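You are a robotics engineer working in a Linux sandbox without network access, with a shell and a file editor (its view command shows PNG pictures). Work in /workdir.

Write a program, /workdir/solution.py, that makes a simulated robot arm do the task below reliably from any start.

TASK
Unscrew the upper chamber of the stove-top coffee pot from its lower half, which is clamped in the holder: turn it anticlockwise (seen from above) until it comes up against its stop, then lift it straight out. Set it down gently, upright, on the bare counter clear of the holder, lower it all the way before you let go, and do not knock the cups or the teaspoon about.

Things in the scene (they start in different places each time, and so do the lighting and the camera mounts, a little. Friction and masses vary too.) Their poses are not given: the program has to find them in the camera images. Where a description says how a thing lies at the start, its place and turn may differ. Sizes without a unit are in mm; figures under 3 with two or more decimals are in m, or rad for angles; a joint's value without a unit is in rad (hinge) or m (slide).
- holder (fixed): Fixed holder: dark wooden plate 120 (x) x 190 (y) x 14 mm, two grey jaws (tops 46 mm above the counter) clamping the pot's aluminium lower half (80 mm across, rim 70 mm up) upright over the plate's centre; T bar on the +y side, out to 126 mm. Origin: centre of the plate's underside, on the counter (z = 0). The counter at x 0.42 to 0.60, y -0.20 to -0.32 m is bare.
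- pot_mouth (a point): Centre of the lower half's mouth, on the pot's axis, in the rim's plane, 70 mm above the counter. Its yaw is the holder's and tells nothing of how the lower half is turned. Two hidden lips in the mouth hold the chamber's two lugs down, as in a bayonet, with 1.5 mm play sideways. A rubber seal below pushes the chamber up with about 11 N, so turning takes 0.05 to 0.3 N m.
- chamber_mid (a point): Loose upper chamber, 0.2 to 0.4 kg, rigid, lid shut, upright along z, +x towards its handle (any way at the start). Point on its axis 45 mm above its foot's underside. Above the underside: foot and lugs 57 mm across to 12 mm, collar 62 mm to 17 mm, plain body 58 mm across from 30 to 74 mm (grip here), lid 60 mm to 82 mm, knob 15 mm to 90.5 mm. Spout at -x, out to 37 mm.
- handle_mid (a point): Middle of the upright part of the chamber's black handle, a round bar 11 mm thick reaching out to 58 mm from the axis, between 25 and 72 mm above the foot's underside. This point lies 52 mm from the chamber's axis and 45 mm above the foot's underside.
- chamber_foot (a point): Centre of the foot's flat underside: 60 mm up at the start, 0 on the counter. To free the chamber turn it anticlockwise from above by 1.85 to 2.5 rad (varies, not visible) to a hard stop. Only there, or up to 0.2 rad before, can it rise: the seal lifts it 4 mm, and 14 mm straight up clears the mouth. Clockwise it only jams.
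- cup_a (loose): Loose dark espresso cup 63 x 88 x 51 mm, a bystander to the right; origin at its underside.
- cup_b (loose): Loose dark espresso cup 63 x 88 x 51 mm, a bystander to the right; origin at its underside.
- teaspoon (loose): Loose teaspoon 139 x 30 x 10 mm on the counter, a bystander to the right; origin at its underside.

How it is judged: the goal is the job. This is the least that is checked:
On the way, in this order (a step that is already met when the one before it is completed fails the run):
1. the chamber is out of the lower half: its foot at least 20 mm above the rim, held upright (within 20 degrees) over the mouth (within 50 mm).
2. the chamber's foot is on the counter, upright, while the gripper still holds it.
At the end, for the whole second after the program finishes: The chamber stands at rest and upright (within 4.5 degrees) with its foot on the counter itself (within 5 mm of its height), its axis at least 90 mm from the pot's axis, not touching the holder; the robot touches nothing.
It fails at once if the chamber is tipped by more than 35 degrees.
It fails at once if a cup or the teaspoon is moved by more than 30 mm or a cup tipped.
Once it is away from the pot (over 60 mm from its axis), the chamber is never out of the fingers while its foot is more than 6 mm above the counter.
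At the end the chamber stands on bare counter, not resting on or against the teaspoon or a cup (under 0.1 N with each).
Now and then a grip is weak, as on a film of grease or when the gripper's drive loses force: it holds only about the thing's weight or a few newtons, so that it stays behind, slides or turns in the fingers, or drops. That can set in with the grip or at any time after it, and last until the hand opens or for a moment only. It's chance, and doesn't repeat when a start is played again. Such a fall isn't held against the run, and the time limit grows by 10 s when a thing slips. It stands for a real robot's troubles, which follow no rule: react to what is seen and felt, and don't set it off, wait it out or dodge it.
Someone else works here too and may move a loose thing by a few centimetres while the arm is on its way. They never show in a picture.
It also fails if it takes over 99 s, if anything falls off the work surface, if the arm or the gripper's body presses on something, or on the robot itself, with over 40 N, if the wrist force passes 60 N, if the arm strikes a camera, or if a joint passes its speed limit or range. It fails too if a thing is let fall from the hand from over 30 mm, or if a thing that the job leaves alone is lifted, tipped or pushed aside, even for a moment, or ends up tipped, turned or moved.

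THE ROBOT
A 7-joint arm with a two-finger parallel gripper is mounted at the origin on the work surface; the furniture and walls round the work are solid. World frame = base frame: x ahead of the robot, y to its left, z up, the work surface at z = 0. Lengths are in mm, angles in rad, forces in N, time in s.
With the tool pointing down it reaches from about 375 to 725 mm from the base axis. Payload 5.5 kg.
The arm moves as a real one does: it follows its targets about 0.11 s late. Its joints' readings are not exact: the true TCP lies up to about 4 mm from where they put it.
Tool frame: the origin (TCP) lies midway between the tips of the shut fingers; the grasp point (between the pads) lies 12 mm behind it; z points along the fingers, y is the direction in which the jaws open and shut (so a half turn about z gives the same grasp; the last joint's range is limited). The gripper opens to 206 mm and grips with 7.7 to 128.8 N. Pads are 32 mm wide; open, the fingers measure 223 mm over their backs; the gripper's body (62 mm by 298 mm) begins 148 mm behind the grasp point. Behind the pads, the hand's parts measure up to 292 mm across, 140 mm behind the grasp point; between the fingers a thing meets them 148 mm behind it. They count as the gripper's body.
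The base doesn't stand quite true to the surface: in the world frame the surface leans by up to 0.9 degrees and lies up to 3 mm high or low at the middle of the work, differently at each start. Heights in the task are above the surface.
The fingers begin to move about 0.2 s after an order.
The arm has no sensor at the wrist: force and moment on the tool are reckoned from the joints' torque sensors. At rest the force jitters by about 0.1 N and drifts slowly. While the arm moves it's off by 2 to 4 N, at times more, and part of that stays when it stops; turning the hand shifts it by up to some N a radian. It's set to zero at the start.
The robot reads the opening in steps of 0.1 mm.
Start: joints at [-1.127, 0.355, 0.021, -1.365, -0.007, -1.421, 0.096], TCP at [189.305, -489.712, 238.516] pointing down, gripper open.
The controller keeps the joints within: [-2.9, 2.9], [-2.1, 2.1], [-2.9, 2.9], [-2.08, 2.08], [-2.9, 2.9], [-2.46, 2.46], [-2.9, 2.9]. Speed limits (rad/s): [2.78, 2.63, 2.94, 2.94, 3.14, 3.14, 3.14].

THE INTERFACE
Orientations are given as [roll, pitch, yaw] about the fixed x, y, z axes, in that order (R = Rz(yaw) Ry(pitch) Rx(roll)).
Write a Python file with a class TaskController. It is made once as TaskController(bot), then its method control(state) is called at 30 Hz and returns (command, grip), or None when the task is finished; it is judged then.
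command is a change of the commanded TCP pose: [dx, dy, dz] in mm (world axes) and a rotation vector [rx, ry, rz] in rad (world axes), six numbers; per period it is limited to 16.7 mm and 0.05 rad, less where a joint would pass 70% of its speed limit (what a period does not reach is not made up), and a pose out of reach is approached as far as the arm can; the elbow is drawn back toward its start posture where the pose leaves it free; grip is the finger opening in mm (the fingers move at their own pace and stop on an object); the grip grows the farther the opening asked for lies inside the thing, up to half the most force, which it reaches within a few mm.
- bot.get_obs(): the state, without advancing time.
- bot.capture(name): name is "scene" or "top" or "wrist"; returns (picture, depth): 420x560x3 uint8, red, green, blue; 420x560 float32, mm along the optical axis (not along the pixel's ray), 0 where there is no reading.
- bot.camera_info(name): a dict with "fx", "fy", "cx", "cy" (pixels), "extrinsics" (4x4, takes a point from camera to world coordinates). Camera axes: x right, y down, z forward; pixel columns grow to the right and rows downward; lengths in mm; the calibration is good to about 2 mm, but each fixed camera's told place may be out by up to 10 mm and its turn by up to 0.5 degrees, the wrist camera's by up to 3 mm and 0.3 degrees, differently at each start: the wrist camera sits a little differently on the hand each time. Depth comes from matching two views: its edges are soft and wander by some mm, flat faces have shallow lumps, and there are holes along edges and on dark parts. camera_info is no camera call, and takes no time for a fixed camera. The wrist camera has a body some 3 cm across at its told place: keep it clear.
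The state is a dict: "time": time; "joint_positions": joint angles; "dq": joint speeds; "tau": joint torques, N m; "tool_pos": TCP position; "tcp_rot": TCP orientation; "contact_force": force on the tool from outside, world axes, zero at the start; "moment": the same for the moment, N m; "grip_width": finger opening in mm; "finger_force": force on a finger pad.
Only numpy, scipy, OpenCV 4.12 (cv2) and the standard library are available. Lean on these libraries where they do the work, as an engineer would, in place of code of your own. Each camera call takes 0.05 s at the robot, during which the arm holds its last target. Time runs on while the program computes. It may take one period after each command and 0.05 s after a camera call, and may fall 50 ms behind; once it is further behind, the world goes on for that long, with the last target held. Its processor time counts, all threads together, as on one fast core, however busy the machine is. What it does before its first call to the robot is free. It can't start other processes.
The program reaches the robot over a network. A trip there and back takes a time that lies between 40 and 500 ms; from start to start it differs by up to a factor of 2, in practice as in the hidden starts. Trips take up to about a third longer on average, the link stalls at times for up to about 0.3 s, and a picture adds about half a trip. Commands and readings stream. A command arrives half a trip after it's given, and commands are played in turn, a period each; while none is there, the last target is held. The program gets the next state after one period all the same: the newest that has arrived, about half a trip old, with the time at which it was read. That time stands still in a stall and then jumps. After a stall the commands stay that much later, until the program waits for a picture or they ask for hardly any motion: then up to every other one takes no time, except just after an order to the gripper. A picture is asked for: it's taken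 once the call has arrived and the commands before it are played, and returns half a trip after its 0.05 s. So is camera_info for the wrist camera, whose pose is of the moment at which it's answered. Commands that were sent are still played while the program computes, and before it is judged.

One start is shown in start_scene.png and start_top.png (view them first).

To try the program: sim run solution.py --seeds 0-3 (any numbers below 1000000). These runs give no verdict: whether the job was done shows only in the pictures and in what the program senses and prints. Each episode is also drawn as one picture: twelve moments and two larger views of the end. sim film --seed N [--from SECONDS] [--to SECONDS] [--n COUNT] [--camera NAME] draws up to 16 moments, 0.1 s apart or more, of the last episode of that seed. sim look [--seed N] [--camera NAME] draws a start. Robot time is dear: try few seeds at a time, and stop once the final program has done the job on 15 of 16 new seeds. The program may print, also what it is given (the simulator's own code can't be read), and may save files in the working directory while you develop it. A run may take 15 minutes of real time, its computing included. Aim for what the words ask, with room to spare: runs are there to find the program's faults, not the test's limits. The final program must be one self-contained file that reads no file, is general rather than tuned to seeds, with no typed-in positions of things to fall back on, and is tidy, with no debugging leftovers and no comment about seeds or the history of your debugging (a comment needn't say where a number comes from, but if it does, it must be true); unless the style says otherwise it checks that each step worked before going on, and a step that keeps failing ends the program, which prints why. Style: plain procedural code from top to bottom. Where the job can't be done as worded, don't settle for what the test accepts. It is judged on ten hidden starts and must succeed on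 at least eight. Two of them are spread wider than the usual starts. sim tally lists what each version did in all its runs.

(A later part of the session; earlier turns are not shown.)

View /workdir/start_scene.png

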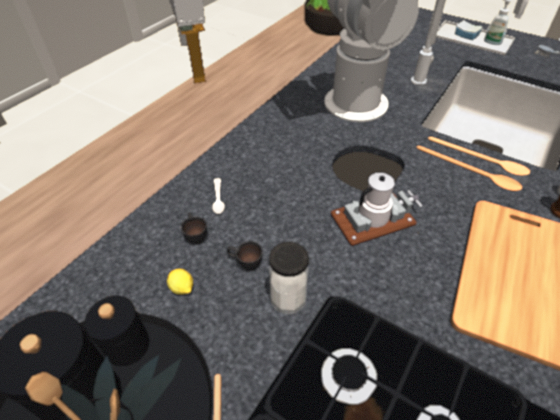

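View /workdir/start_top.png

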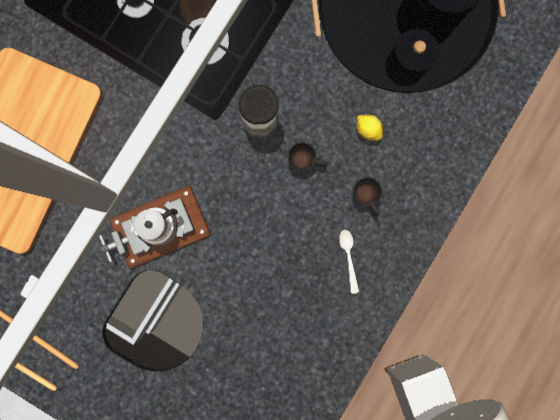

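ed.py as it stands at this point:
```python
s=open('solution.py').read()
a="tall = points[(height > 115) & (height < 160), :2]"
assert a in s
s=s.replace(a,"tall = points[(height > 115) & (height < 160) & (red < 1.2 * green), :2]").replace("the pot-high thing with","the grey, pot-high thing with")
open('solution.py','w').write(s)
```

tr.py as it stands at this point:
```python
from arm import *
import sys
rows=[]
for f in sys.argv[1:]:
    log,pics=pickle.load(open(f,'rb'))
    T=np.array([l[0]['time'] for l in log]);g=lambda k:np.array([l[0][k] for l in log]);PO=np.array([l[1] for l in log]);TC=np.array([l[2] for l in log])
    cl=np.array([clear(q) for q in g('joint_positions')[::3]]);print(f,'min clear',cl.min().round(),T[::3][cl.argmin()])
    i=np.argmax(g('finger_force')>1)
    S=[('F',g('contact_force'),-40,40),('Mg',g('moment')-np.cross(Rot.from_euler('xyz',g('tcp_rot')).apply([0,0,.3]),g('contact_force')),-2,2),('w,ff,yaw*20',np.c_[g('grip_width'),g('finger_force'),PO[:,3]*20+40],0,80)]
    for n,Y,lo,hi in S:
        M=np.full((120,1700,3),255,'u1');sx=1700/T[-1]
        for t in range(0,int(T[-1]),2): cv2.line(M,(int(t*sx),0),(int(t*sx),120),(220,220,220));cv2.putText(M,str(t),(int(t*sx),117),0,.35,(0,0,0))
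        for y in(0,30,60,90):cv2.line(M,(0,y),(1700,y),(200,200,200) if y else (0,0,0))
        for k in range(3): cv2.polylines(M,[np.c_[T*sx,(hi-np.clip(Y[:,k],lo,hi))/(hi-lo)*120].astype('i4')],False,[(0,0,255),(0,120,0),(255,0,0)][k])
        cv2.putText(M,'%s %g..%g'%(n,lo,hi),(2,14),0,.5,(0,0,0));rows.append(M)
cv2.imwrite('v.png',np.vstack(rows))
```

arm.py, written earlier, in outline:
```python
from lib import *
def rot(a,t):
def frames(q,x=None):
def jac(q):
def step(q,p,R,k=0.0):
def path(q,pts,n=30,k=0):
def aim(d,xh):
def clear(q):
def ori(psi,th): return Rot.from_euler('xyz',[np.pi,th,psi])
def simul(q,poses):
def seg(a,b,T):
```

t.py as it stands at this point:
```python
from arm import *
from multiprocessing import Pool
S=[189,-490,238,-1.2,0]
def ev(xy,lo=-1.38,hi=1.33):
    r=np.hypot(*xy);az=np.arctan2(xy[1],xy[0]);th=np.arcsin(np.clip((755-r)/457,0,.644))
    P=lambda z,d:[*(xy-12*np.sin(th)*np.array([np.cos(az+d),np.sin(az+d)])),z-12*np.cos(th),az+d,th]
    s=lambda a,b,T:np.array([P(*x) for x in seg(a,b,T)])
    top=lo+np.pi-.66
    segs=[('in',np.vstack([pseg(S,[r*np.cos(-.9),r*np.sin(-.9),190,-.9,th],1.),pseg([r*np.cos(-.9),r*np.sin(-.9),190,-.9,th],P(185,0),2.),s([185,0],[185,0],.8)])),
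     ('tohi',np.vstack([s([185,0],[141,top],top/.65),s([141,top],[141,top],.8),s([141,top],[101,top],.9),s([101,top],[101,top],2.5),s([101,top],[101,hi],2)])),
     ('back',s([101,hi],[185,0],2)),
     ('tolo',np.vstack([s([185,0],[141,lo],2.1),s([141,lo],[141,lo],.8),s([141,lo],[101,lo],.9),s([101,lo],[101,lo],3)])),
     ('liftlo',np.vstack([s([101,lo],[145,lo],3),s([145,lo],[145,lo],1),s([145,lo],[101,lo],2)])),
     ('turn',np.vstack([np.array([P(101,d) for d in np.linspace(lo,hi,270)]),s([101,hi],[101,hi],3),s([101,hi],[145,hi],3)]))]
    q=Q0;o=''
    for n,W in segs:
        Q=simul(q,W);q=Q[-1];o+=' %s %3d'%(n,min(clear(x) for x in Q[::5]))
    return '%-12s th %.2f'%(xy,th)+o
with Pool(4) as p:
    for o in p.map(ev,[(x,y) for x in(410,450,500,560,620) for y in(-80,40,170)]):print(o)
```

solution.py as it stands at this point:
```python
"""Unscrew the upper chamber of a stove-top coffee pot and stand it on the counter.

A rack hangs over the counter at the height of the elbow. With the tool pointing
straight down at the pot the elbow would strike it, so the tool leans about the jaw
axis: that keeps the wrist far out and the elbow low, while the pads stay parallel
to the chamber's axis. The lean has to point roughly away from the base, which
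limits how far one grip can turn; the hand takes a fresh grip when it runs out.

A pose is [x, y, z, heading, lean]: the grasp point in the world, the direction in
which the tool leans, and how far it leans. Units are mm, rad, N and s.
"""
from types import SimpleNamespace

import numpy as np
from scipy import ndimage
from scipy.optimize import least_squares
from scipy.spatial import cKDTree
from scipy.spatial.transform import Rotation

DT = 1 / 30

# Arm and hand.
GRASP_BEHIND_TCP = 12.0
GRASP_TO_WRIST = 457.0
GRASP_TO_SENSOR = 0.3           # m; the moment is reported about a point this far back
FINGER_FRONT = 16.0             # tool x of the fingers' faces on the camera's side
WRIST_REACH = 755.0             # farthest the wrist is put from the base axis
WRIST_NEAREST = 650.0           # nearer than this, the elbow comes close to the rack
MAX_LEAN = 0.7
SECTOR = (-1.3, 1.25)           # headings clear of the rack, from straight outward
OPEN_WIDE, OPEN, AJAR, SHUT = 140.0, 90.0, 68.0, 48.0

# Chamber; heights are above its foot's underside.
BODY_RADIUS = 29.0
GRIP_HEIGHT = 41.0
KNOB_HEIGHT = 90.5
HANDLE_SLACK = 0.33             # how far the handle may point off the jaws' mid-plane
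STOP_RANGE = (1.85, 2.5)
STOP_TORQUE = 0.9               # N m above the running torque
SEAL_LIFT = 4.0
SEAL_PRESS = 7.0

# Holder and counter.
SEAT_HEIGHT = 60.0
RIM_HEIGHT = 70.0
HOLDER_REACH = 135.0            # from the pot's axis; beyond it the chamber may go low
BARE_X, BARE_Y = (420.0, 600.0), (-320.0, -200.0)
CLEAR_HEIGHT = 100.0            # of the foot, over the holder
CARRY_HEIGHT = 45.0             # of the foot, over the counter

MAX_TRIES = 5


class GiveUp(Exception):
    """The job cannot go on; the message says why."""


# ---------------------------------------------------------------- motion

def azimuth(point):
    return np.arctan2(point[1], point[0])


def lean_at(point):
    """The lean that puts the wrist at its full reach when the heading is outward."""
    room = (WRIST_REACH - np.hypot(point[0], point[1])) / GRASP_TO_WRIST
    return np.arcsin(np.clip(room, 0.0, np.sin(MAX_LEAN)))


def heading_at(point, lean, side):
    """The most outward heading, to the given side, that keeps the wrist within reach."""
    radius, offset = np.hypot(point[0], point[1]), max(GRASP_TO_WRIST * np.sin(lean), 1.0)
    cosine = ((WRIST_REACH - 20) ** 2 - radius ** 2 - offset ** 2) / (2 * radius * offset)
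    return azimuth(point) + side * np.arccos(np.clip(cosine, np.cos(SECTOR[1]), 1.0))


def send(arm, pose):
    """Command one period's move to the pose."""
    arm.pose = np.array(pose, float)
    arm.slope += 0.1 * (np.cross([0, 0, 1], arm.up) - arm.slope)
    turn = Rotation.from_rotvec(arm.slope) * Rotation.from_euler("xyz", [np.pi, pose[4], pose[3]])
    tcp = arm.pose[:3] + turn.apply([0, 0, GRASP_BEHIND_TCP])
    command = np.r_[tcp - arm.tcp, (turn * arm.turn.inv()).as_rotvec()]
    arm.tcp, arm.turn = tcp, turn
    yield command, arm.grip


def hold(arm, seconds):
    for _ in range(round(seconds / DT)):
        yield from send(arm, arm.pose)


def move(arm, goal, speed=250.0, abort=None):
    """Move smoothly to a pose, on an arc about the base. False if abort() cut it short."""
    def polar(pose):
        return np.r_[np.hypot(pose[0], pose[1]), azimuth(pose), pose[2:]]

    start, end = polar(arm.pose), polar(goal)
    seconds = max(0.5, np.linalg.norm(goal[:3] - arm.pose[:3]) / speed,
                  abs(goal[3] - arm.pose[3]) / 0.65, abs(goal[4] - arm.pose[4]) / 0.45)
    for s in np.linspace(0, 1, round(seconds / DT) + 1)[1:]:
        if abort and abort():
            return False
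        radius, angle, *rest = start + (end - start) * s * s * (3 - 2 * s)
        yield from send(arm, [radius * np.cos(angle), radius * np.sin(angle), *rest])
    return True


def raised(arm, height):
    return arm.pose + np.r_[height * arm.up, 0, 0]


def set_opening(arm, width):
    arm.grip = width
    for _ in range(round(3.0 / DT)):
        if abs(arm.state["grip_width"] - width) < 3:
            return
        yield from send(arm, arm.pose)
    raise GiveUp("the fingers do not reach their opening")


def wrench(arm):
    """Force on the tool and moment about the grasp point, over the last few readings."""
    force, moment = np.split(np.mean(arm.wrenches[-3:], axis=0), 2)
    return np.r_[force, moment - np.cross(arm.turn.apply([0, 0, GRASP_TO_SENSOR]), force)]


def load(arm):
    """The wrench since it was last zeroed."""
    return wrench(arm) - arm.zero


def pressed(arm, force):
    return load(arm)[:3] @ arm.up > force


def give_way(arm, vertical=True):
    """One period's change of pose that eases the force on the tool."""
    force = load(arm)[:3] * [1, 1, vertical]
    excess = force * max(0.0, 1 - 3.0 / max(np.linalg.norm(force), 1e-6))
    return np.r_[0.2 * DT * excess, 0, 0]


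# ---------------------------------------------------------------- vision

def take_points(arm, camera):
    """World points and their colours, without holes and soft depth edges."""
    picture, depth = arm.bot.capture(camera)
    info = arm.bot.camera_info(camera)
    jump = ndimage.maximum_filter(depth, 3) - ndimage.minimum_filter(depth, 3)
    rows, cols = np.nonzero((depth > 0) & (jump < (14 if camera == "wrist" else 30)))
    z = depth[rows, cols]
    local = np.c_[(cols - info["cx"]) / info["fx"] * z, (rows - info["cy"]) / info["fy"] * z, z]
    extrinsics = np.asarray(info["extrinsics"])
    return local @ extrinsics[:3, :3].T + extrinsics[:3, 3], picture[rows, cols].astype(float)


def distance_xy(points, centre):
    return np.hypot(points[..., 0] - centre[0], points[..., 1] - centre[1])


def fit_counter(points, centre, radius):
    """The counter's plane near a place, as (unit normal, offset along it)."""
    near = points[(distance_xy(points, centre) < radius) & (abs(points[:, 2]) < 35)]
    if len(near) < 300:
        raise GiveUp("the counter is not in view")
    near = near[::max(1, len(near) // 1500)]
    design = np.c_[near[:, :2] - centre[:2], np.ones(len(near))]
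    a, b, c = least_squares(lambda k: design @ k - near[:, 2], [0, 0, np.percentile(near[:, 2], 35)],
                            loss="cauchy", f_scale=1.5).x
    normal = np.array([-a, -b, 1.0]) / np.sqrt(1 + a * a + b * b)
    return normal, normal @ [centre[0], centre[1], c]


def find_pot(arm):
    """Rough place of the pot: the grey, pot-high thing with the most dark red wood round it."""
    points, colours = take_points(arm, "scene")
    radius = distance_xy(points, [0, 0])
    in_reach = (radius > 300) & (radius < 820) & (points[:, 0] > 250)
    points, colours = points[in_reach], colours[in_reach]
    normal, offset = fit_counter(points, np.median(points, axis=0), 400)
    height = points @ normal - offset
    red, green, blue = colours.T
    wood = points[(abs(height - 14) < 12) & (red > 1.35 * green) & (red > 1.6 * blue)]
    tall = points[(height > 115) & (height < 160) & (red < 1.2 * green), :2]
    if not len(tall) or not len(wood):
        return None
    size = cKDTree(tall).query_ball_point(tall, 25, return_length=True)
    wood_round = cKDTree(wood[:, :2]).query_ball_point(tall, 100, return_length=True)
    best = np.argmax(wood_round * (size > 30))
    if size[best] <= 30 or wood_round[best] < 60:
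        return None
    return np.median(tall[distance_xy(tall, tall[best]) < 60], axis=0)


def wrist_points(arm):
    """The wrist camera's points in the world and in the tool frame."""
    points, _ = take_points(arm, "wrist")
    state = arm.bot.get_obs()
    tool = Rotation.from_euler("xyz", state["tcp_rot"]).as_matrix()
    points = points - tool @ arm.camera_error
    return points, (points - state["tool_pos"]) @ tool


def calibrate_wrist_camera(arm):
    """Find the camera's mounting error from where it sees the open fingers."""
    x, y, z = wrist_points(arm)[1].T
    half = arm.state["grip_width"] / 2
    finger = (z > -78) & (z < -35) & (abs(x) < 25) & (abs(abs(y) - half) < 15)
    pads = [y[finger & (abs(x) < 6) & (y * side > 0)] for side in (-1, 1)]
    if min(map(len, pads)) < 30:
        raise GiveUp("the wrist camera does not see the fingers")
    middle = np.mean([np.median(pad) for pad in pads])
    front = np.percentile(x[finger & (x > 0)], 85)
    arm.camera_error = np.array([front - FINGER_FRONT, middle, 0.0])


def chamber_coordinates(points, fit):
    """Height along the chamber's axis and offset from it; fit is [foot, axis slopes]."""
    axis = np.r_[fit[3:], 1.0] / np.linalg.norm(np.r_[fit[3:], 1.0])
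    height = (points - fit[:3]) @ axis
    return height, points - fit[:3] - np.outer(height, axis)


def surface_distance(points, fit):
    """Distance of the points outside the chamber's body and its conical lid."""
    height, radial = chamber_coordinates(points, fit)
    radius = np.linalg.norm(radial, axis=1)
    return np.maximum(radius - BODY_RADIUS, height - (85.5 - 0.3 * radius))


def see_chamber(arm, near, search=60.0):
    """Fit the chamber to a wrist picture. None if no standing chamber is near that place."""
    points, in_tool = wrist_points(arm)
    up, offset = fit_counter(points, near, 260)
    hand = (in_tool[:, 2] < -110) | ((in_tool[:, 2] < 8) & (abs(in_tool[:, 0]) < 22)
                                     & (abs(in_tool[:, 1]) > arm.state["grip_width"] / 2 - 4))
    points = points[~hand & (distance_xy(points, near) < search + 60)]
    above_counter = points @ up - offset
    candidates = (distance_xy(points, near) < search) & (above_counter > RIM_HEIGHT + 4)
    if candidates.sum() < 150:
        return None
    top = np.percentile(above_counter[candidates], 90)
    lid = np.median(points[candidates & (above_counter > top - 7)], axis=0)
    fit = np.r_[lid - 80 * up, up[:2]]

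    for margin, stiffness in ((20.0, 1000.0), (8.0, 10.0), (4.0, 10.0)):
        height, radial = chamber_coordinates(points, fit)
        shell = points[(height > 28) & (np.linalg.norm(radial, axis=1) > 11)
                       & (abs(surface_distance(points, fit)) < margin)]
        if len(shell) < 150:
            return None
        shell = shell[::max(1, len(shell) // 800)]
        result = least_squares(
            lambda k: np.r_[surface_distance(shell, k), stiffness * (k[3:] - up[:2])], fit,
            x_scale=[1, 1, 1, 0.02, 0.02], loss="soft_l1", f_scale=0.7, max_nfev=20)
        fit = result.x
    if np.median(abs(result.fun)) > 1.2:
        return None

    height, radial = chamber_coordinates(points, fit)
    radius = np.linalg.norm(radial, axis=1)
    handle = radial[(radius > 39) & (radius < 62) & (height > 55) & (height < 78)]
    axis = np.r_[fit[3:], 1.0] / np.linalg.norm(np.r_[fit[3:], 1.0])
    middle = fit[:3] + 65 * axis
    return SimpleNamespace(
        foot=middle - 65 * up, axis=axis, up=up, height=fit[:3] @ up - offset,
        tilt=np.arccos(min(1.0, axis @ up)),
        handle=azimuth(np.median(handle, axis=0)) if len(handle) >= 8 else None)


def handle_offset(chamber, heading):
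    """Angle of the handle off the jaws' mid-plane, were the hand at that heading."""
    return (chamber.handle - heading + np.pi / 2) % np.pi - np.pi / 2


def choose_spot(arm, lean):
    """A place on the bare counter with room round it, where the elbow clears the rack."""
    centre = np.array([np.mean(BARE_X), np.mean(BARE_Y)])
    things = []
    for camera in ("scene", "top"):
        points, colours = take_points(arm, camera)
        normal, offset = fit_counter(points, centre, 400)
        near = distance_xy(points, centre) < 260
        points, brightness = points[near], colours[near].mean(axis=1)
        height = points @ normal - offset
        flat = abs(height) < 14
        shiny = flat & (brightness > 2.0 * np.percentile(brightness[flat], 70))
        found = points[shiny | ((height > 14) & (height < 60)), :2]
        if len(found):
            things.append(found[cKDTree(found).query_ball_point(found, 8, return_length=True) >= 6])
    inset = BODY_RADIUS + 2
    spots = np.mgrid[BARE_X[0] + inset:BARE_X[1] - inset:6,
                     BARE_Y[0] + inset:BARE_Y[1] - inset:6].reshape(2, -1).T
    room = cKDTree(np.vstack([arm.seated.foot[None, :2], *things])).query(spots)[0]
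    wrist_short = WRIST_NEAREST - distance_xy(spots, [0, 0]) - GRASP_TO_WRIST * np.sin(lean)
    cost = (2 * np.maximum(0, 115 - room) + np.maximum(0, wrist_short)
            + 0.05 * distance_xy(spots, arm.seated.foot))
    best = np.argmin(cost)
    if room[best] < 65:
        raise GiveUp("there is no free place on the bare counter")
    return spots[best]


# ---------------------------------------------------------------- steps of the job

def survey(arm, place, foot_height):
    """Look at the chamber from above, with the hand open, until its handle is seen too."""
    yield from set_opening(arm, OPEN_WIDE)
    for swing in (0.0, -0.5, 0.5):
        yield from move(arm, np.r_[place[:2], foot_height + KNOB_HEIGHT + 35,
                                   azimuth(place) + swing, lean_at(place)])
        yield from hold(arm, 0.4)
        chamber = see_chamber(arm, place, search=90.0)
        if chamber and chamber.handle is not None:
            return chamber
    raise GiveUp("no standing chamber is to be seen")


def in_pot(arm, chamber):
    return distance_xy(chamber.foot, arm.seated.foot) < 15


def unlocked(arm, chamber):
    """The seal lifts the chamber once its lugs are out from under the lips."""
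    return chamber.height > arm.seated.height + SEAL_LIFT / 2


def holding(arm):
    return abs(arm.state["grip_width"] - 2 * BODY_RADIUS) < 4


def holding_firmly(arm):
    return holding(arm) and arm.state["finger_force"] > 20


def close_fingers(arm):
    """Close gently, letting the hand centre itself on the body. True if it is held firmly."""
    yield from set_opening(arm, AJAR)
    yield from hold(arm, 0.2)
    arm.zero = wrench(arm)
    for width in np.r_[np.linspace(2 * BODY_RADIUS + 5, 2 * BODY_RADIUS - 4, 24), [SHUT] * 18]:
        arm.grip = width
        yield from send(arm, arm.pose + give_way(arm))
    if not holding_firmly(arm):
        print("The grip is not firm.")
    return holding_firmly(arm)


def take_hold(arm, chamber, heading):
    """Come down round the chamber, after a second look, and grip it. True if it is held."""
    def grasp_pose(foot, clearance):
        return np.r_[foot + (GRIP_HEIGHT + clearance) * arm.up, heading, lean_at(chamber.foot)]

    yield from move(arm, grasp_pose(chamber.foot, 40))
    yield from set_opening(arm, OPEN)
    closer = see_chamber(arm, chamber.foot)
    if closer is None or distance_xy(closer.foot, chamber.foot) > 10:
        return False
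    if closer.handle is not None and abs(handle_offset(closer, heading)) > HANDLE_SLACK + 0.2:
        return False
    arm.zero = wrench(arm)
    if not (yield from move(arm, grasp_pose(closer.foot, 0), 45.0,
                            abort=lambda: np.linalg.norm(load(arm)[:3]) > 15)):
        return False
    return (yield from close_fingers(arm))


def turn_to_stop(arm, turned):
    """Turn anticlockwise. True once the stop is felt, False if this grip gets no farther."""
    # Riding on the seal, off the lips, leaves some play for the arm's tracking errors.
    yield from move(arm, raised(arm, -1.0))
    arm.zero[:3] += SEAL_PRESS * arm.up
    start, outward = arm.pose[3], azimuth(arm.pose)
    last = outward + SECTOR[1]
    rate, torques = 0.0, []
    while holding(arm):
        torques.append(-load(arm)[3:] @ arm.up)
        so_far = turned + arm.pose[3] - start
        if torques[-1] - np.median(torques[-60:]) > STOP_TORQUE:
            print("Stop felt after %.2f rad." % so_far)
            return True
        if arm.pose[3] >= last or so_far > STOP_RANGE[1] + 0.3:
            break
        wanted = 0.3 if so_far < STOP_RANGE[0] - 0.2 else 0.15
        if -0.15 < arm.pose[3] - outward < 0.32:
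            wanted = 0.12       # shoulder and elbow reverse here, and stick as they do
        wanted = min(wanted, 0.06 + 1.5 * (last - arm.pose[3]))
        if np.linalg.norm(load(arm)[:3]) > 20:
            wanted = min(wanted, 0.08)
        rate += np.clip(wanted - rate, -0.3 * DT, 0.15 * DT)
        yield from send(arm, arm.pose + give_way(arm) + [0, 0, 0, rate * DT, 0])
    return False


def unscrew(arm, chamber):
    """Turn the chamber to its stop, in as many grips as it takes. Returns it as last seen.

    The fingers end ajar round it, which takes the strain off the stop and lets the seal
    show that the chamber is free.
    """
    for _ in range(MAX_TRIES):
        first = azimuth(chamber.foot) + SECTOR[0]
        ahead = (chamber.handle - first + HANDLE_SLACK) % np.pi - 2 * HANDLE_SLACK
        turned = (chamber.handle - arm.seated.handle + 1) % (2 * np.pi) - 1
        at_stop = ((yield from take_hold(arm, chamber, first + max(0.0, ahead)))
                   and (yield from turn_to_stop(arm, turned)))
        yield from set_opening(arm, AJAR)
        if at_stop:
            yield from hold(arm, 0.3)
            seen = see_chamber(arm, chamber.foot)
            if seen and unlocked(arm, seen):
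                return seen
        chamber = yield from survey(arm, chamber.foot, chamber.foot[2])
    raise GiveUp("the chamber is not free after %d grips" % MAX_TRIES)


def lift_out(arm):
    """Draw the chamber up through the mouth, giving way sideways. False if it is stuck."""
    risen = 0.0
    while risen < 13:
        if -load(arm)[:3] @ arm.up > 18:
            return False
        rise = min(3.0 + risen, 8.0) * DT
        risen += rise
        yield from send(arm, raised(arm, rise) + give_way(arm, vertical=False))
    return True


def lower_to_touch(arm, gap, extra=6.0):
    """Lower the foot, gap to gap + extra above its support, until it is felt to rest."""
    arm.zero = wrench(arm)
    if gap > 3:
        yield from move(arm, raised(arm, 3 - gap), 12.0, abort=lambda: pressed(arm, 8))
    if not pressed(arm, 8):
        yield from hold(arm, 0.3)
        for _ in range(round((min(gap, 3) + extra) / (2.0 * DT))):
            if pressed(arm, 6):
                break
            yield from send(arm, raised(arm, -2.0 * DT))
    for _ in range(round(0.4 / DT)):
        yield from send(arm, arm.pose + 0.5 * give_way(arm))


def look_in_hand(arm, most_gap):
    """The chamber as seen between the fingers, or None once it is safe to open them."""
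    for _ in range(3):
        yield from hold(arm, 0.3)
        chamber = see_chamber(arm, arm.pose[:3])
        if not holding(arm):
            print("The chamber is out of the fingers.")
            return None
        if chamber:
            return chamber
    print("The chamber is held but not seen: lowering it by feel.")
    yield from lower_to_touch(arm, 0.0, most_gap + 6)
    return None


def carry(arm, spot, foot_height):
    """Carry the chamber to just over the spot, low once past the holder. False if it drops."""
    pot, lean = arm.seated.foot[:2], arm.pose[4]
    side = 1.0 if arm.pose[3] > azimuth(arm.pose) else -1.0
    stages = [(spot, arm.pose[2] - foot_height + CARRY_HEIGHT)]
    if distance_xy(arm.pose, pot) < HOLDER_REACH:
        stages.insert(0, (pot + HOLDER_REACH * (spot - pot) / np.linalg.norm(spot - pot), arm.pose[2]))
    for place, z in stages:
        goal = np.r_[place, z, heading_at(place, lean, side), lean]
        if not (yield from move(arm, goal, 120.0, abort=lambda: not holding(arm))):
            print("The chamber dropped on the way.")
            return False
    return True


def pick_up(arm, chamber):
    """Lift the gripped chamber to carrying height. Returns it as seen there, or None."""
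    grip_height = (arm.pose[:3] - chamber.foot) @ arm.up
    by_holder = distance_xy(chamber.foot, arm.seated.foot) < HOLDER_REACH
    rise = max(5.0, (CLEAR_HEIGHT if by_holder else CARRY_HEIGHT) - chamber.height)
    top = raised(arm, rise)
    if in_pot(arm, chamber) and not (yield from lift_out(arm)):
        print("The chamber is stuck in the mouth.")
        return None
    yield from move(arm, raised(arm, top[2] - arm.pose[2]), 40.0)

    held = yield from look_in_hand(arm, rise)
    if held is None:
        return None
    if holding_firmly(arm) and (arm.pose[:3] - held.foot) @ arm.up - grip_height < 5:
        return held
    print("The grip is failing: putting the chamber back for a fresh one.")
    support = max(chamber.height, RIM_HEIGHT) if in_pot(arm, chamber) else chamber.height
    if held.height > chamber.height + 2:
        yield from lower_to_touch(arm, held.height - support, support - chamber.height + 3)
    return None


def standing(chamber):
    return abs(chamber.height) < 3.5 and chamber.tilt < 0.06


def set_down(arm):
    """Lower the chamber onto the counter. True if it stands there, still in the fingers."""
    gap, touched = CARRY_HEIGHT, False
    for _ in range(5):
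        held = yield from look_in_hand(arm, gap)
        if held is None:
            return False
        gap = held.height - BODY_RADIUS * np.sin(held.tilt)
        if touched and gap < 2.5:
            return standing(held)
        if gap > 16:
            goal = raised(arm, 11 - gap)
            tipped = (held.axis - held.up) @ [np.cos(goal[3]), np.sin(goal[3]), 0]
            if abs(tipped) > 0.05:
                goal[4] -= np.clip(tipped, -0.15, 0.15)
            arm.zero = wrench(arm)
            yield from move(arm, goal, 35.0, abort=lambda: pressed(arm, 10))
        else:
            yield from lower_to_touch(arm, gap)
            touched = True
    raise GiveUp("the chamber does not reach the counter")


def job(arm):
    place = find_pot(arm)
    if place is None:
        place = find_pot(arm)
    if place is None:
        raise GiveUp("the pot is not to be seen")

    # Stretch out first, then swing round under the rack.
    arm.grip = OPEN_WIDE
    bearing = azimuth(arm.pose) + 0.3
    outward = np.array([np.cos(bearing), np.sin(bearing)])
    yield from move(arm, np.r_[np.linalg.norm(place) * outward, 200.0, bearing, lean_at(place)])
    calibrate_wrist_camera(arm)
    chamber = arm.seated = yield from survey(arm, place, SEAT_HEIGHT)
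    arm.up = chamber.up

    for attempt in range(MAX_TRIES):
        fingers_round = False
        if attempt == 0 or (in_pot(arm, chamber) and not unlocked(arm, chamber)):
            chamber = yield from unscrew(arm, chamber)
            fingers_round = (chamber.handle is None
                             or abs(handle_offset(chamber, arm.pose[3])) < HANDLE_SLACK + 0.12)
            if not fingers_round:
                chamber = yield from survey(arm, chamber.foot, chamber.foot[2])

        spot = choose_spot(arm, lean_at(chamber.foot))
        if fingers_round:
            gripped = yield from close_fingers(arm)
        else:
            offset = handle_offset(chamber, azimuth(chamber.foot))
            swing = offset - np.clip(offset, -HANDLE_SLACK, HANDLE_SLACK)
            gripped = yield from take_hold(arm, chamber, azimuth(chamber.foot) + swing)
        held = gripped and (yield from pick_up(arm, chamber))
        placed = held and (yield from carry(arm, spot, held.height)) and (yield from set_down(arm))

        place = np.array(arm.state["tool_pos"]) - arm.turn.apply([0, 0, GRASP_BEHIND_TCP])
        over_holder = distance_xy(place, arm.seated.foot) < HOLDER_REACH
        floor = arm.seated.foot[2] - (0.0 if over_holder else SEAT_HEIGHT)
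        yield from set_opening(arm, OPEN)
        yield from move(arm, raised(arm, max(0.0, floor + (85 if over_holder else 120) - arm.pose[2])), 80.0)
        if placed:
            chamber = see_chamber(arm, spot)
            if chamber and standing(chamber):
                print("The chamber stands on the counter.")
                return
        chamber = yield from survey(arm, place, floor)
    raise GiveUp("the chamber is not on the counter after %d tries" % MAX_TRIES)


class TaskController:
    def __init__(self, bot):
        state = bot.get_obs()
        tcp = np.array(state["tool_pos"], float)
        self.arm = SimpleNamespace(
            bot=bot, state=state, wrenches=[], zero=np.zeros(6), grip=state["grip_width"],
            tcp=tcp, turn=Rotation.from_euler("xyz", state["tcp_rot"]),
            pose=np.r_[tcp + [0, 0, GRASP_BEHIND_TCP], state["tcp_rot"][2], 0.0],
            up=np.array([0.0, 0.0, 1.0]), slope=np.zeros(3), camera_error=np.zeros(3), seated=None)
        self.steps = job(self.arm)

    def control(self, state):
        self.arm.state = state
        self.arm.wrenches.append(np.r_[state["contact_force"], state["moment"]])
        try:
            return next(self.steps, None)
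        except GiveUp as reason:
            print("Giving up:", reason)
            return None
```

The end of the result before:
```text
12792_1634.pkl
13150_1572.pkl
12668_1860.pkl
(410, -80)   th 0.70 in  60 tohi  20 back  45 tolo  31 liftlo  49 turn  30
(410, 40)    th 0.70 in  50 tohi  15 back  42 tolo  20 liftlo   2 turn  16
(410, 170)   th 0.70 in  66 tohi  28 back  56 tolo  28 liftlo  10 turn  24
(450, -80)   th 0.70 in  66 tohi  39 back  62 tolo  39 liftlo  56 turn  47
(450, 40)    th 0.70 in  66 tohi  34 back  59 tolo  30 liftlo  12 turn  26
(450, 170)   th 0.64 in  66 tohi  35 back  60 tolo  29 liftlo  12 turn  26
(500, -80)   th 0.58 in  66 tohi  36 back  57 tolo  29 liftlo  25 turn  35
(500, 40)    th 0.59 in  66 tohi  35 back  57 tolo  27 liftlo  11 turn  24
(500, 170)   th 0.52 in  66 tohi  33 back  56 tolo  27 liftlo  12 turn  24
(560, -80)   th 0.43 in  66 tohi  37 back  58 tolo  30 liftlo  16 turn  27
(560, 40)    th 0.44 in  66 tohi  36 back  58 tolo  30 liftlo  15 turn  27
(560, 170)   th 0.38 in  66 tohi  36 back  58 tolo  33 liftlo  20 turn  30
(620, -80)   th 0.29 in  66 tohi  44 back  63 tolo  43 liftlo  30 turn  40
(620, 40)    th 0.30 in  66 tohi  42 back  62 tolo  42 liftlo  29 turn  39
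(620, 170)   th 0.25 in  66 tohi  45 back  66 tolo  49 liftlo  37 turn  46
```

```bash
cd /workdir; cat > ed.py <<'E'
s=open('solution.py').read()
def rep(a,b):
    global s
    assert s.count(a)==1,a
    s=s.replace(a,b)
rep("SECTOR = (-1.3, 1.25)  ","SECTOR = (-1.33, 1.33) ")
rep("HANDLE_SLACK = 0.33","HANDLE_SLACK = 0.35")
a=s.index("    start, outward = arm.pose[3]");b=s.index("def unscrew")
s=s[:a]+'''    start, outward = arm.pose[3], azimuth(arm.pose)
    last = min(outward + SECTOR[1], start + max(STOP_RANGE[1] - turned, 0.0) + 0.3)
    rate, waited, torques = 0.0, 0.0, [-load(arm)[3:] @ arm.up] * 30
    while holding(arm) and waited < 0.5:
        torques.append(-load(arm)[3:] @ arm.up)
        so_far = turned + arm.pose[3] - start
        if torques[-1] - np.median(torques[-90:]) > STOP_TORQUE:
            print("Stop felt after %.2f rad." % so_far)
            return True
        wanted = 0.3 if so_far < STOP_RANGE[0] - 0.2 else 0.15
        if -0.15 < arm.pose[3] - outward < 0.32:
            wanted = 0.12       # shoulder and elbow reverse here, and stick as they do
        if np.linalg.norm(load(arm)[:3]) > 20:
            wanted = 0.08
        rate += np.clip(wanted - rate, -0.3 * DT, 0.15 * DT)
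        rate = min(rate, np.sqrt(0.6 * max(0.0, last - arm.pose[3])))
        waited += DT * (arm.pose[3] >= last)
        yield from send(arm, arm.pose + give_way(arm) + [0, 0, 0, rate * DT, 0])
    return False


'''+s[b:]
open('solution.py','w').write(s)
E
python3 ed.py; cat solution.py tail.py inj.py > dev.py; sim run dev.py --seeds 9-10 | tee o.txt | sed 's/np.float64//g'; python3 tr.py $(grep -o 'logs/.*pkl' o.txt)
```

View /workdir/v.png

```text
seed 9: ran (65.18 s, 0.89 s of it while the program computed)
  peaks (forces smoothed over 0.04 s; joint_speed as a share of its limit): {'wrist_N': 46.02, 'joint_speed': 0.53}
  printed:
    seen 3.8 (array([611.7,  -3.2,  57.1]), (60.1), (0.021), (-0.6624012991690136))
    seen 6.3 (array([610.6,  -5.1,  57.5]), (60.0), (0.007), (-0.7289839912932432))
    seen 28.2 (array([611.5,  -4.2,  62.9]), (64.1), (0.021), (1.5287929927588704))
    seen 31.3 (array([610.3,  -4.5,  61.5]), (64.0), (0.008), (1.575522814897317))
    Stop felt after 2.27 rad.
    seen 37.0 (array([609.8,  -4.1,  61. ]), (63.9), (0.009), None)
    inject lift 40.45
    seen 42.2 (array([610. ,  -3.5,  61.2]), (63.8), (0.007), (1.5486664833316048))
    The grip is failing: putting the chamber back for a fresh one.
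    seen 46.5 (array([610.9,  -1.9,  61.4]), (64.1), (0.024), (1.5399394615764408))
    seen 49.6 (array([608.7,  -3.4,  59.7]), (64.1), (0.02), (1.5822103382069261))
    seen 55.8 (array([609.3,  -2.6,  96.9]), (100.6), (0.026), (1.588367874893309))
    seen 59.8 (array([ 4.872e+02, -2.341e+02, -3.000e-01]), (0.2), (0.002), (0.16024300759798002))
    The chamber is out of the fingers.
    seen 62.9 (array([ 4.876e+02, -2.356e+02,  1.000e-01]), (0.3), (0.014), (0.17412877986611208))
    Giving up: there is no free place on the bare counter
    /workdir/logs/12896_1476.pkl
seed 10: ran (50.42 s, 0.72 s of it while the program computed)
  peaks (forces smoothed over 0.04 s; joint_speed as a share of its limit): {'wrist_N': 43.78, 'joint_speed': 0.47}
  printed:
    seen 4.0 (array([553.2,  33.6,  59.8]), (60.1), (0.013), (-1.3539304277252975))
    seen 7.2 (array([553.6,  33.4,  61.3]), (60.3), (0.003), (-1.4171560492159827))
    Stop felt after 2.31 rad.
    seen 25.2 (array([554. ,  31.4,  64.7]), (64.4), (0.023), (0.7978316892813061))
    inject lift 28.8667
    seen 30.6 (array([553.5,  31.3,  63.9]), (64.1), (0.008), (0.7932453637978547))
    The grip is failing: putting the chamber back for a fresh one.
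    seen 34.6 (array([554.8,  32.7,  66.5]), (64.2), (0.017), (0.7150529107053296))
    seen 36.5 (array([554.4,  34.4,  64.6]), (64.0), (0.006), (0.7394536935976128))
    seen 42.8 (array([554.9,  32.9, 101.4]), (101.0), (0.018), (0.7222144626337792))
    The chamber dropped on the way.
    seen 48.0 (array([ 5.193e+02, -2.239e+02,  4.000e-01]), (0.2), (0.019), (0.7180572130292098))
    Giving up: there is no free place on the bare counter
    /workdir/logs/12824_1660.pkl
seed 9 drawn, picture: /workdir/pics/film_24_9.png
seed 10 drawn, picture: /workdir/pics/film_24_10.png
2 run
logs/12896_1476.pkl min clear 37.0 49.2
logs/12824_1660.pkl min clear 31.0 8.2167
```

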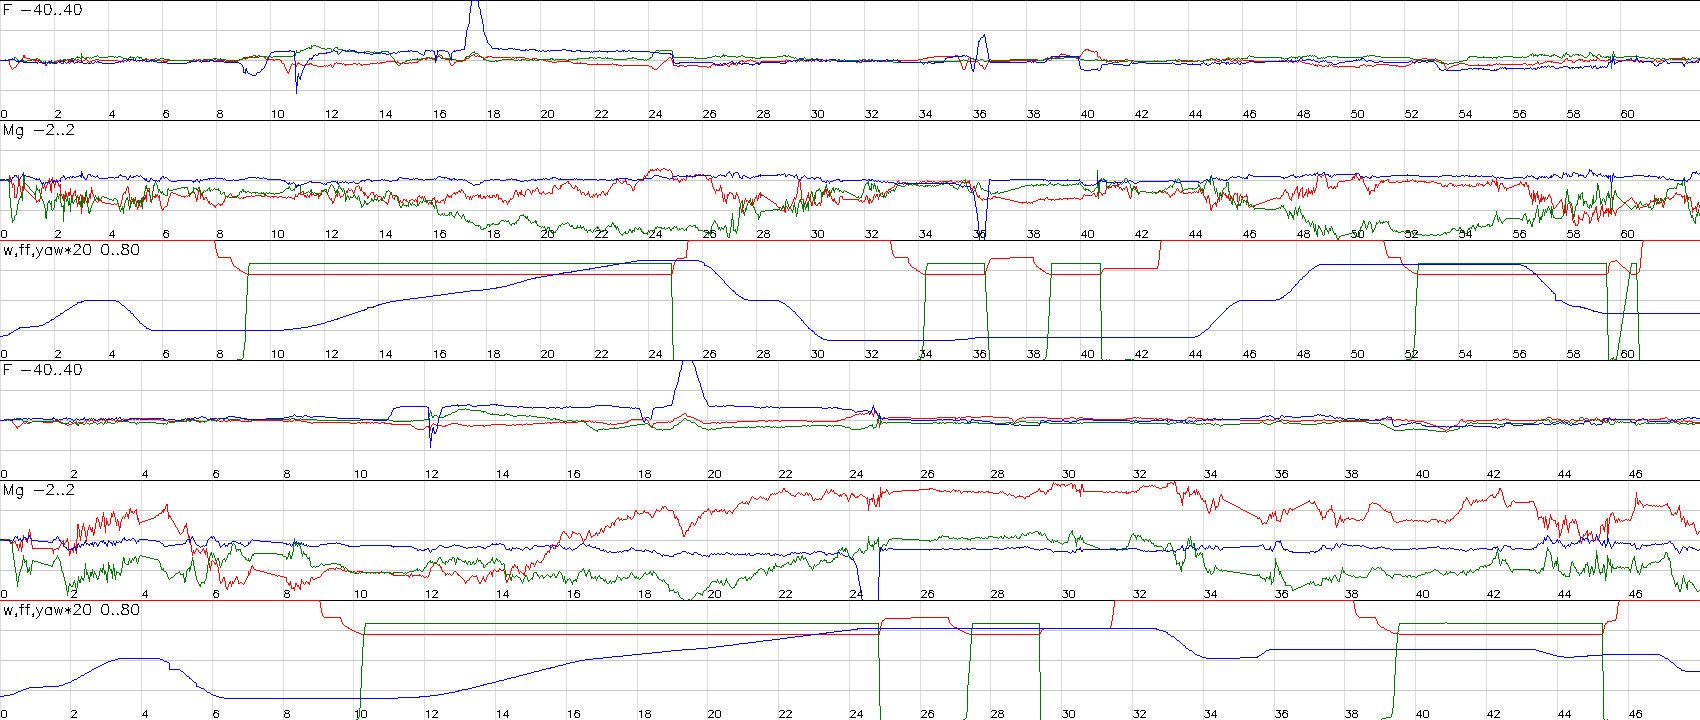

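```bash
cd /workdir; cat > t.py <<'E'
from arm import *
np.set_printoptions(suppress=True,linewidth=220)
for f,rg in(('logs/12896_1476.pkl',[(15,18.4)]),('logs/12824_1660.pkl',[(17.2,20.4)])):
    log,pics=pickle.load(open(f,'rb'))
    T=np.array([l[0]['time'] for l in log]);g=lambda k:np.array([l[0][k] for l in log]);PO=np.array([l[1] for l in log])
    Z=Rot.from_euler('xyz',g('tcp_rot')).apply([0,0,1]);G=g('tool_pos')-12*Z;F=g('contact_force');Q=g('joint_positions');DQ=g('dq')
    for x,y in rg:
        print();I=np.nonzero((T>x)&(T<y))[0];i0=I[0]
        for i in I[::4]: print('%.2f'%T[i],F[i].round(0),(G[i]-G[i0]).round(1),(PO[i,:3]-PO[i0,:3]).round(1),'d %.2f'%(PO[i,3]-np.arctan2(PO[i,1],PO[i,0])),(DQ[i]*1000).round())
    i=np.argmax(g('finger_force')>1);print([(round(l[3],1),l[0]['grip_width'],round(l[0]['finger_force'],1)) for l in log[i-8:i+12]])
E
python3 t.py
```

```text

15.01 [-2. -1.  6.] [0. 0. 0.] [0. 0. 0.] d 0.01 [  35.    5.  -29.    8.   -9.   -2. -111.]
15.13 [-2. -0.  6.] [ 0.   0.1 -0. ] [0. 0. 0.] d 0.03 [  34.    5.  -27.    7.  -11.   -1. -109.]
15.28 [-2.  0.  6.] [ 0.   0.3 -0. ] [0. 0. 0.] d 0.05 [  34.    5.  -27.    4.  -13.    0. -108.]
15.41 [-2.  0.  6.] [ 0.   0.4 -0. ] [0. 0. 0.] d 0.06 [  33.    4.  -27.    4.  -12.   -0. -108.]
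15.55 [-0.  0.  5.] [-0.1  0.5 -0. ] [0. 0. 0.] d 0.08 [  32.    3.  -27.    3.  -12.   -1. -108.]
15.68 [1. 1. 3.] [-0.2  0.5 -0. ] [0. 0. 0.] d 0.09 [  33.    3.  -27.    1.  -12.    0. -110.]
15.81 [1. 1. 6.] [-0.3  0.6 -0.3] [0. 0. 0.] d 0.11 [  40.    9.  -35.    5.  -12.   -1. -107.]
15.93 [1. 1. 6.] [-0.5  0.7 -0.3] [0. 0. 0.] d 0.13 [  33.    1.  -26.   -1.  -13.   -0. -107.]
16.07 [0. 1. 6.] [-0.6  0.8 -0. ] [0. 0. 0.] d 0.14 [  32.   -0.  -27.    1.  -10.   -1. -106.]
16.21 [2. 2. 6.] [-0.8  0.7 -0.1] [ 0.  0. -0.] d 0.16 [  43.   12.  -41.    1.  -10.   -0. -118.]
16.34 [3. 1. 6.] [-1.3  0.8 -0.5] [ 0.  0. -0.] d 0.17 [  39.    4.  -31.   -0.  -15.   -0. -105.]
16.48 [1. 1. 6.] [-1.4  0.9 -0.3] [ 0.  0. -0.] d 0.19 [  31.    1.  -26.   -0.  -10.    1. -105.]
16.60 [0. 1. 5.] [-1.5  0.9 -0. ] [ 0.  0. -0.] d 0.21 [  31.   -0.  -26.   -0.  -11.    0. -105.]
16.73 [-3.  0.  4.] [-1.4  0.9  0.1] [ 0.   0.  -0.1] d 0.22 [  35.   -1.  -34.  -12.  -10.   15. -115.]
16.88 [-1.  0.  6.] [-1.4  1.  -0.5] [ 0.   0.  -0.1] d 0.24 [  35.    1.  -29.  -16.  -15.   18. -105.]
17.01 [-1. -0.  7.] [-1.5  1.  -0.8] [ 0.   0.  -0.1] d 0.25 [  30.    0.  -26.  -15.  -11.   17. -105.]
17.09 [-1. -0.  7.] [-1.5  1.  -1.1] [ 0.   0.  -0.1] d 0.27 [  29.    0.  -27.  -17.  -10.   18. -105.]
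17.27 [ 2.  2. 19.] [-1.6  1.  -1.6] [ 0.  0. -0.] d 0.29 [  31.   -1.  -26.  -10.  -13.    9. -102.]
17.40 [ 2.  3. 29.] [-1.6  1.  -1.7] [0.1 0.1 0.3] d 0.30 [  31.   -0.  -28.  -11.  -13.   10. -103.]
17.54 [ 4.  5. 46.] [-1.7  0.9 -1.8] [0.1 0.1 1. ] d 0.31 [  31.   -0.  -27.  -11.  -13.   11. -104.]
17.68 [ 3.  4. 41.] [-1.8  0.8 -1.8] [0.2 0.2 2. ] d 0.32 [ 29.  -7. -26. -20. -11.  18. -98.]
17.80 [ 2.  2. 31.] [-1.8  0.8 -1.7] [0.3 0.3 2.7] d 0.33 [ 25.  -1. -26.  -8.  -4.   9. -79.]
17.94 [ 1.  0. 17.] [-1.8  0.8 -1.7] [0.3 0.3 3.2] d 0.34 [ 22.   0. -24.  -3.  -1.   7. -74.]
18.06 [ 2. -1. 12.] [-1.8  0.8 -1.6] [0.4 0.3 3.3] d 0.36 [ 23.   0. -24.  -4.  -3.   8. -75.]
18.22 [ 2. -1.  8.] [-1.7  0.8 -1.6] [0.4 0.3 3.4] d 0.38 [ 23.  -5. -25. -12.  -3.  13. -81.]
18.34 [ 2. -1.  7.] [-1.7  0.8 -1.4] [0.4 0.3 3.4] d 0.39 [ 26.  -9. -24. -22.  -7.  21. -93.]
[(np.float64(57.1), 61.632, 0.0), (np.float64(56.7), 61.097, 0.0), (np.float64(56.3), 60.775999999999996, 0.1), (np.float64(56.0), 60.24099999999999, 0.3), (np.float64(55.6), 59.92, 0.4), (np.float64(55.2), 59.599, 0.5), (np.float64(54.8), 59.171, 0.6), (np.float64(54.4), 58.742999999999995, 0.8), (np.float64(54.0), 58.422000000000004, 1.5), (np.float64(48.0), 58.101, 4.1), (np.float64(48.0), 57.78, 14.6), (np.float64(48.0), 57.566, 24.3), (np.float64(48.0), 57.458999999999996, 36.3), (np.float64(48.0), 57.245, 50.6), (np.float64(48.0), 57.138, 61.3), (np.float64(48.0), 57.138, 64.3), (np.float64(48.0), 57.138, 64.3), (np.float64(48.0), 57.138, 64.3), (np.float64(48.0), 57.138, 64.3), (np.float64(48.0), 57.138, 64.3)]

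17.22 [-3. -6.  9.] [0. 0. 0.] [0. 0. 0.] d 0.03 [  47.    7.  -39.    9.  -16.   -2. -109.]
17.35 [-3. -5.  9.] [-0. -0. -0.] [-0.  -0.1  0. ] d 0.04 [  46.    5.  -38.    7.  -16.   -2. -107.]
17.48 [-3. -5.  9.] [-0.1 -0.  -0. ] [-0.  -0.1  0. ] d 0.06 [  46.    5.  -37.    5.  -17.    1. -107.]
17.62 [-2. -5.  8.] [-0.1 -0.1  0. ] [-0.  -0.2  0. ] d 0.08 [  46.    4.  -37.    4.  -16.   -0. -106.]
17.74 [-1. -5.  8.] [-0.2 -0.1  0.1] [-0.  -0.2  0. ] d 0.09 [  45.    3.  -36.    2.  -16.   -1. -105.]
17.88 [ 0. -3.  8.] [-0.4 -0.   0.2] [-0.  -0.2  0. ] d 0.11 [  46.    2.  -36.    1.  -17.   -1. -105.]
18.02 [ 0. -3.  8.] [-0.5  0.   0.5] [-0.  -0.2  0. ] d 0.12 [  45.    0.  -36.   -1.  -16.    1. -104.]
18.15 [ 0. -3.  1.] [-0.7  0.   0.7] [-0.  -0.2 -0. ] d 0.14 [  45.    2.  -36.   -1.  -16.    1. -103.]
18.27 [ 1. -2.  2.] [-0.9  0.   0.7] [ 0.  -0.3 -0.2] d 0.16 [  63.    4.  -61.   -1.  -12.    8. -105.]
18.42 [-5. -5.  1.] [-0.8  0.1  0.7] [ 0.  -0.3 -0.3] d 0.17 [  62.    1.  -53.   -6.  -19.   15. -105.]
18.55 [-2. -6.  8.] [-0.8  0.2  0.4] [-0.  -0.4 -0.3] d 0.19 [  51.    1.  -39.  -15.  -22.   17. -103.]
18.68 [-2. -7.  9.] [-0.8  0.2  0.1] [-0.  -0.4 -0.3] d 0.20 [  42.    0.  -35.  -12.  -16.   15. -103.]
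18.79 [-2. -7.  9.] [-0.8  0.1 -0.2] [-0.  -0.5 -0.3] d 0.22 [  42.    0.  -35.  -17.  -16.   21. -102.]
18.93 [-1. -6. 10.] [-0.8  0.1 -0.7] [-0.  -0.6 -0.3] d 0.24 [  42.    0.  -36.  -18.  -16.   20. -102.]
19.08 [ 1. -4. 21.] [-1.   0.1 -1. ] [ 0.  -0.7 -0.3] d 0.25 [  44.   -1.  -35.  -12.  -16.   10. -100.]
19.21 [ 2. -2. 31.] [-1.2  0.  -1.1] [ 0.1 -0.7  0.1] d 0.27 [  43.   -1.  -36.  -14.  -16.    9. -100.]
19.35 [ 4.  1. 45.] [-1.6 -0.2 -1.1] [ 0.2 -0.7  0.7] d 0.28 [ 43.  -0. -37. -15. -17.  10. -99.]
19.48 [ 3. -1. 42.] [-1.8 -0.4 -1.2] [ 0.3 -0.7  1.6] d 0.29 [  41.   -8.  -36.  -26.  -16.   20. -102.]
19.62 [ 1. -2. 36.] [-2.  -0.5 -1.1] [ 0.4 -0.7  2.3] d 0.30 [ 40.  -7. -34. -23. -15.  19. -99.]
19.74 [-0. -4. 27.] [-2.  -0.6 -1.1] [ 0.4 -0.8  2.9] d 0.31 [ 34.  -2. -32. -10.  -7.  11. -79.]
19.88 [-2. -6. 17.] [-2.  -0.6 -1. ] [ 0.4 -0.8  3.2] d 0.33 [ 30.  -0. -32.  -4.  -3.   9. -74.]
20.01 [-3. -7. 10.] [-1.9 -0.5 -0.9] [ 0.4 -0.9  3.3] d 0.34 [ 30.  -2. -32.  -8.  -3.  13. -73.]
20.14 [-2. -6.  9.] [-1.8 -0.5 -0.6] [ 0.4 -1.   3.3] d 0.36 [ 31.  -7. -32. -10.  -3.  11. -73.]
20.28 [-2. -6.  9.] [-1.8 -0.5 -0.3] [ 0.4 -1.1  3.3] d 0.38 [ 35. -10. -32. -23.  -8.  22. -86.]
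[(np.float64(56.3), 61.097, 0.0), (np.float64(56.0), 60.348, 0.0), (np.float64(55.6), 59.92, 0.0), (np.float64(55.2), 59.599, 0.0), (np.float64(54.8), 59.171, 0.0), (np.float64(54.4), 58.742999999999995, 0.0), (np.float64(54.0), 58.422000000000004, 0.1), (np.float64(48.0), 58.101, 0.4), (np.float64(48.0), 57.566, 2.6), (np.float64(48.0), 57.352, 12.8), (np.float64(48.0), 57.138, 28.8), (np.float64(48.0), 57.031, 42.8), (np.float64(48.0), 56.924, 54.3), (np.float64(48.0), 56.924, 64.4), (np.float64(48.0), 56.924, 64.4), (np.float64(48.0), 56.924, 64.4), (np.float64(48.0), 56.924, 64.4), (np.float64(48.0), 56.924, 64.4), (np.float64(48.0), 56.924, 64.4), (np.float64(48.0), 56.924, 64.4)]
```

```bash
cd /workdir; cat > ed.py <<'E'
s=open('solution.py').read()
def rep(a,b):
    global s
    assert s.count(a)==1,a
    s=s.replace(a,b)
rep("""        if -0.15 < arm.pose[3] - outward < 0.32:
            wanted = 0.12       # shoulder and elbow reverse here, and stick as they do
""","""        if REVERSAL[0] - 0.2 < arm.pose[3] - outward < REVERSAL[1]:
            wanted = 0.15
""")
rep("""        yield from send(arm, arm.pose + give_way(arm) + [0, 0, 0, rate * DT, 0])
""","""
        # A sticking joint makes the hand sink or rise: counter that before it is felt.
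        before, level = level, grasp_point(arm) @ arm.up
        rise = 0.6 * (before - level)
        if REVERSAL[0] < arm.pose[3] - outward < REVERSAL[1]:
            rise += REVERSAL_SAG * rate * DT / (REVERSAL[1] - REVERSAL[0])
        yield from send(arm, raised(arm, rise) + give_way(arm) + [0, 0, 0, rate * DT, 0])
""")
rep("""    while holding(arm) and waited""","""    level = grasp_point(arm) @ arm.up
    while holding(arm) and waited""")
rep("OPEN_WIDE, OPEN,","""REVERSAL = (0.12, 0.3)          # headings at which the shoulder reverses and sticks
REVERSAL_SAG = 2.0              # rise that makes up for the hand's sinking there
OPEN_WIDE, OPEN,""")
rep('''def raised(''','''def grasp_point(arm):
    """Where the joint readings put the grasp point."""
    turn = Rotation.from_euler("xyz", arm.state["tcp_rot"])
    return arm.state["tool_pos"] - turn.apply([0, 0, GRASP_BEHIND_TCP])


def raised(''')
rep("""np.array(arm.state["tool_pos"]) - arm.turn.apply([0, 0, GRASP_BEHIND_TCP])""","grasp_point(arm)")
rep("def choose_spot(arm, lean):","def choose_spot(arm, chamber):")
rep("choose_spot(arm, lean_at(chamber.foot))","choose_spot(arm, chamber)")
rep("near = distance_xy(points, centre) < 260","near = (distance_xy(points, centre) < 260) & (distance_xy(points, chamber.foot) > 75)")
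rep("""    wrist_short = WRIST_NEAREST - distance_xy(spots, [0, 0]) - GRASP_TO_WRIST * np.sin(lean)
    cost = (2 * np.maximum(0, 115 - room) + np.maximum(0, wrist_short)
            + 0.05 * distance_xy(spots, arm.seated.foot))""","""    wrist_radius = distance_xy(spots, [0, 0]) + GRASP_TO_WRIST * np.sin(lean_at(chamber.foot))
    cost = (2 * np.maximum(0, 115 - room) + np.maximum(0, WRIST_NEAREST - wrist_radius)
            + 0.05 * distance_xy(spots, chamber.foot))""")
open('solution.py','w').write(s)
E
python3 ed.py; sed -i 's/    a=n=0/    a=2;n=0/; s/d>215/d>180/' inj.py; cat solution.py tail.py inj.py > dev.py; sim run dev.py --seeds 9-10 | tee o.txt | sed 's/np.float64//g'; python3 tr.py $(grep -o 'logs/.*pkl' o.txt)
```

View /workdir/v.png

```text
seed 9: ran (51.66 s, 0.69 s of it while the program computed)
  peaks (forces smoothed over 0.04 s; joint_speed as a share of its limit): {'wrist_N': 24.61, 'joint_speed': 0.53}
  printed:
    seen 3.8 (array([611.7,  -3.2,  57.1]), (60.1), (0.021), (-0.6624012991690136))
    seen 6.3 (array([610.6,  -5.3,  57.5]), (59.9), (0.006), (-0.7308222065830463))
    seen 26.8 (array([611.5,  -5.1,  63. ]), (64.2), (0.013), (1.5290930244696908))
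    seen 29.9 (array([610.2,  -4.6,  61.4]), (63.9), (0.019), (1.5813870088642963))
    Stop felt after 2.27 rad.
    seen 35.5 (array([610.5,  -4.8,  61.4]), (64.0), (0.008), None)
    seen 40.7 (array([611.8,  -4.9,  98.6]), (101.2), (0.009), None)
    The chamber dropped on the way.
    seen 46.1 None
    seen 47.6 None
    seen 49.9 None
    Giving up: no standing chamber is to be seen
    /workdir/logs/12896_1476.pkl
seed 10: ran (41.0 s, 0.38 s of it while the program computed)
  peaks (forces smoothed over 0.04 s; joint_speed as a share of its limit): {'wrist_N': 24.3, 'joint_speed': 0.47}
  printed:
    seen 4.0 (array([553.2,  33.6,  59.8]), (60.1), (0.013), (-1.3539304277252975))
    seen 7.2 (array([553.6,  33.4,  61.3]), (60.3), (0.003), (-1.4171588000873885))
    Stop felt after 2.31 rad.
    seen 24.5 (array([553.3,  30.6,  64.5]), (64.2), (0.015), (0.785066169790402))
    seen 30.0 (array([553.7,  30. , 100.7]), (100.9), (0.014), (0.7899789045425354))
    The chamber dropped on the way.
    seen 35.5 None
    seen 37.0 None
    seen 39.2 None
    Giving up: no standing chamber is to be seen
    /workdir/logs/12824_1660.pkl
seed 9 drawn, picture: /workdir/pics/film_26_9.png
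seed 10 drawn, picture: /workdir/pics/film_26_10.png
2 run
logs/12896_1476.pkl min clear 39.0 41.2917
logs/12824_1660.pkl min clear 31.0 8.2167
```

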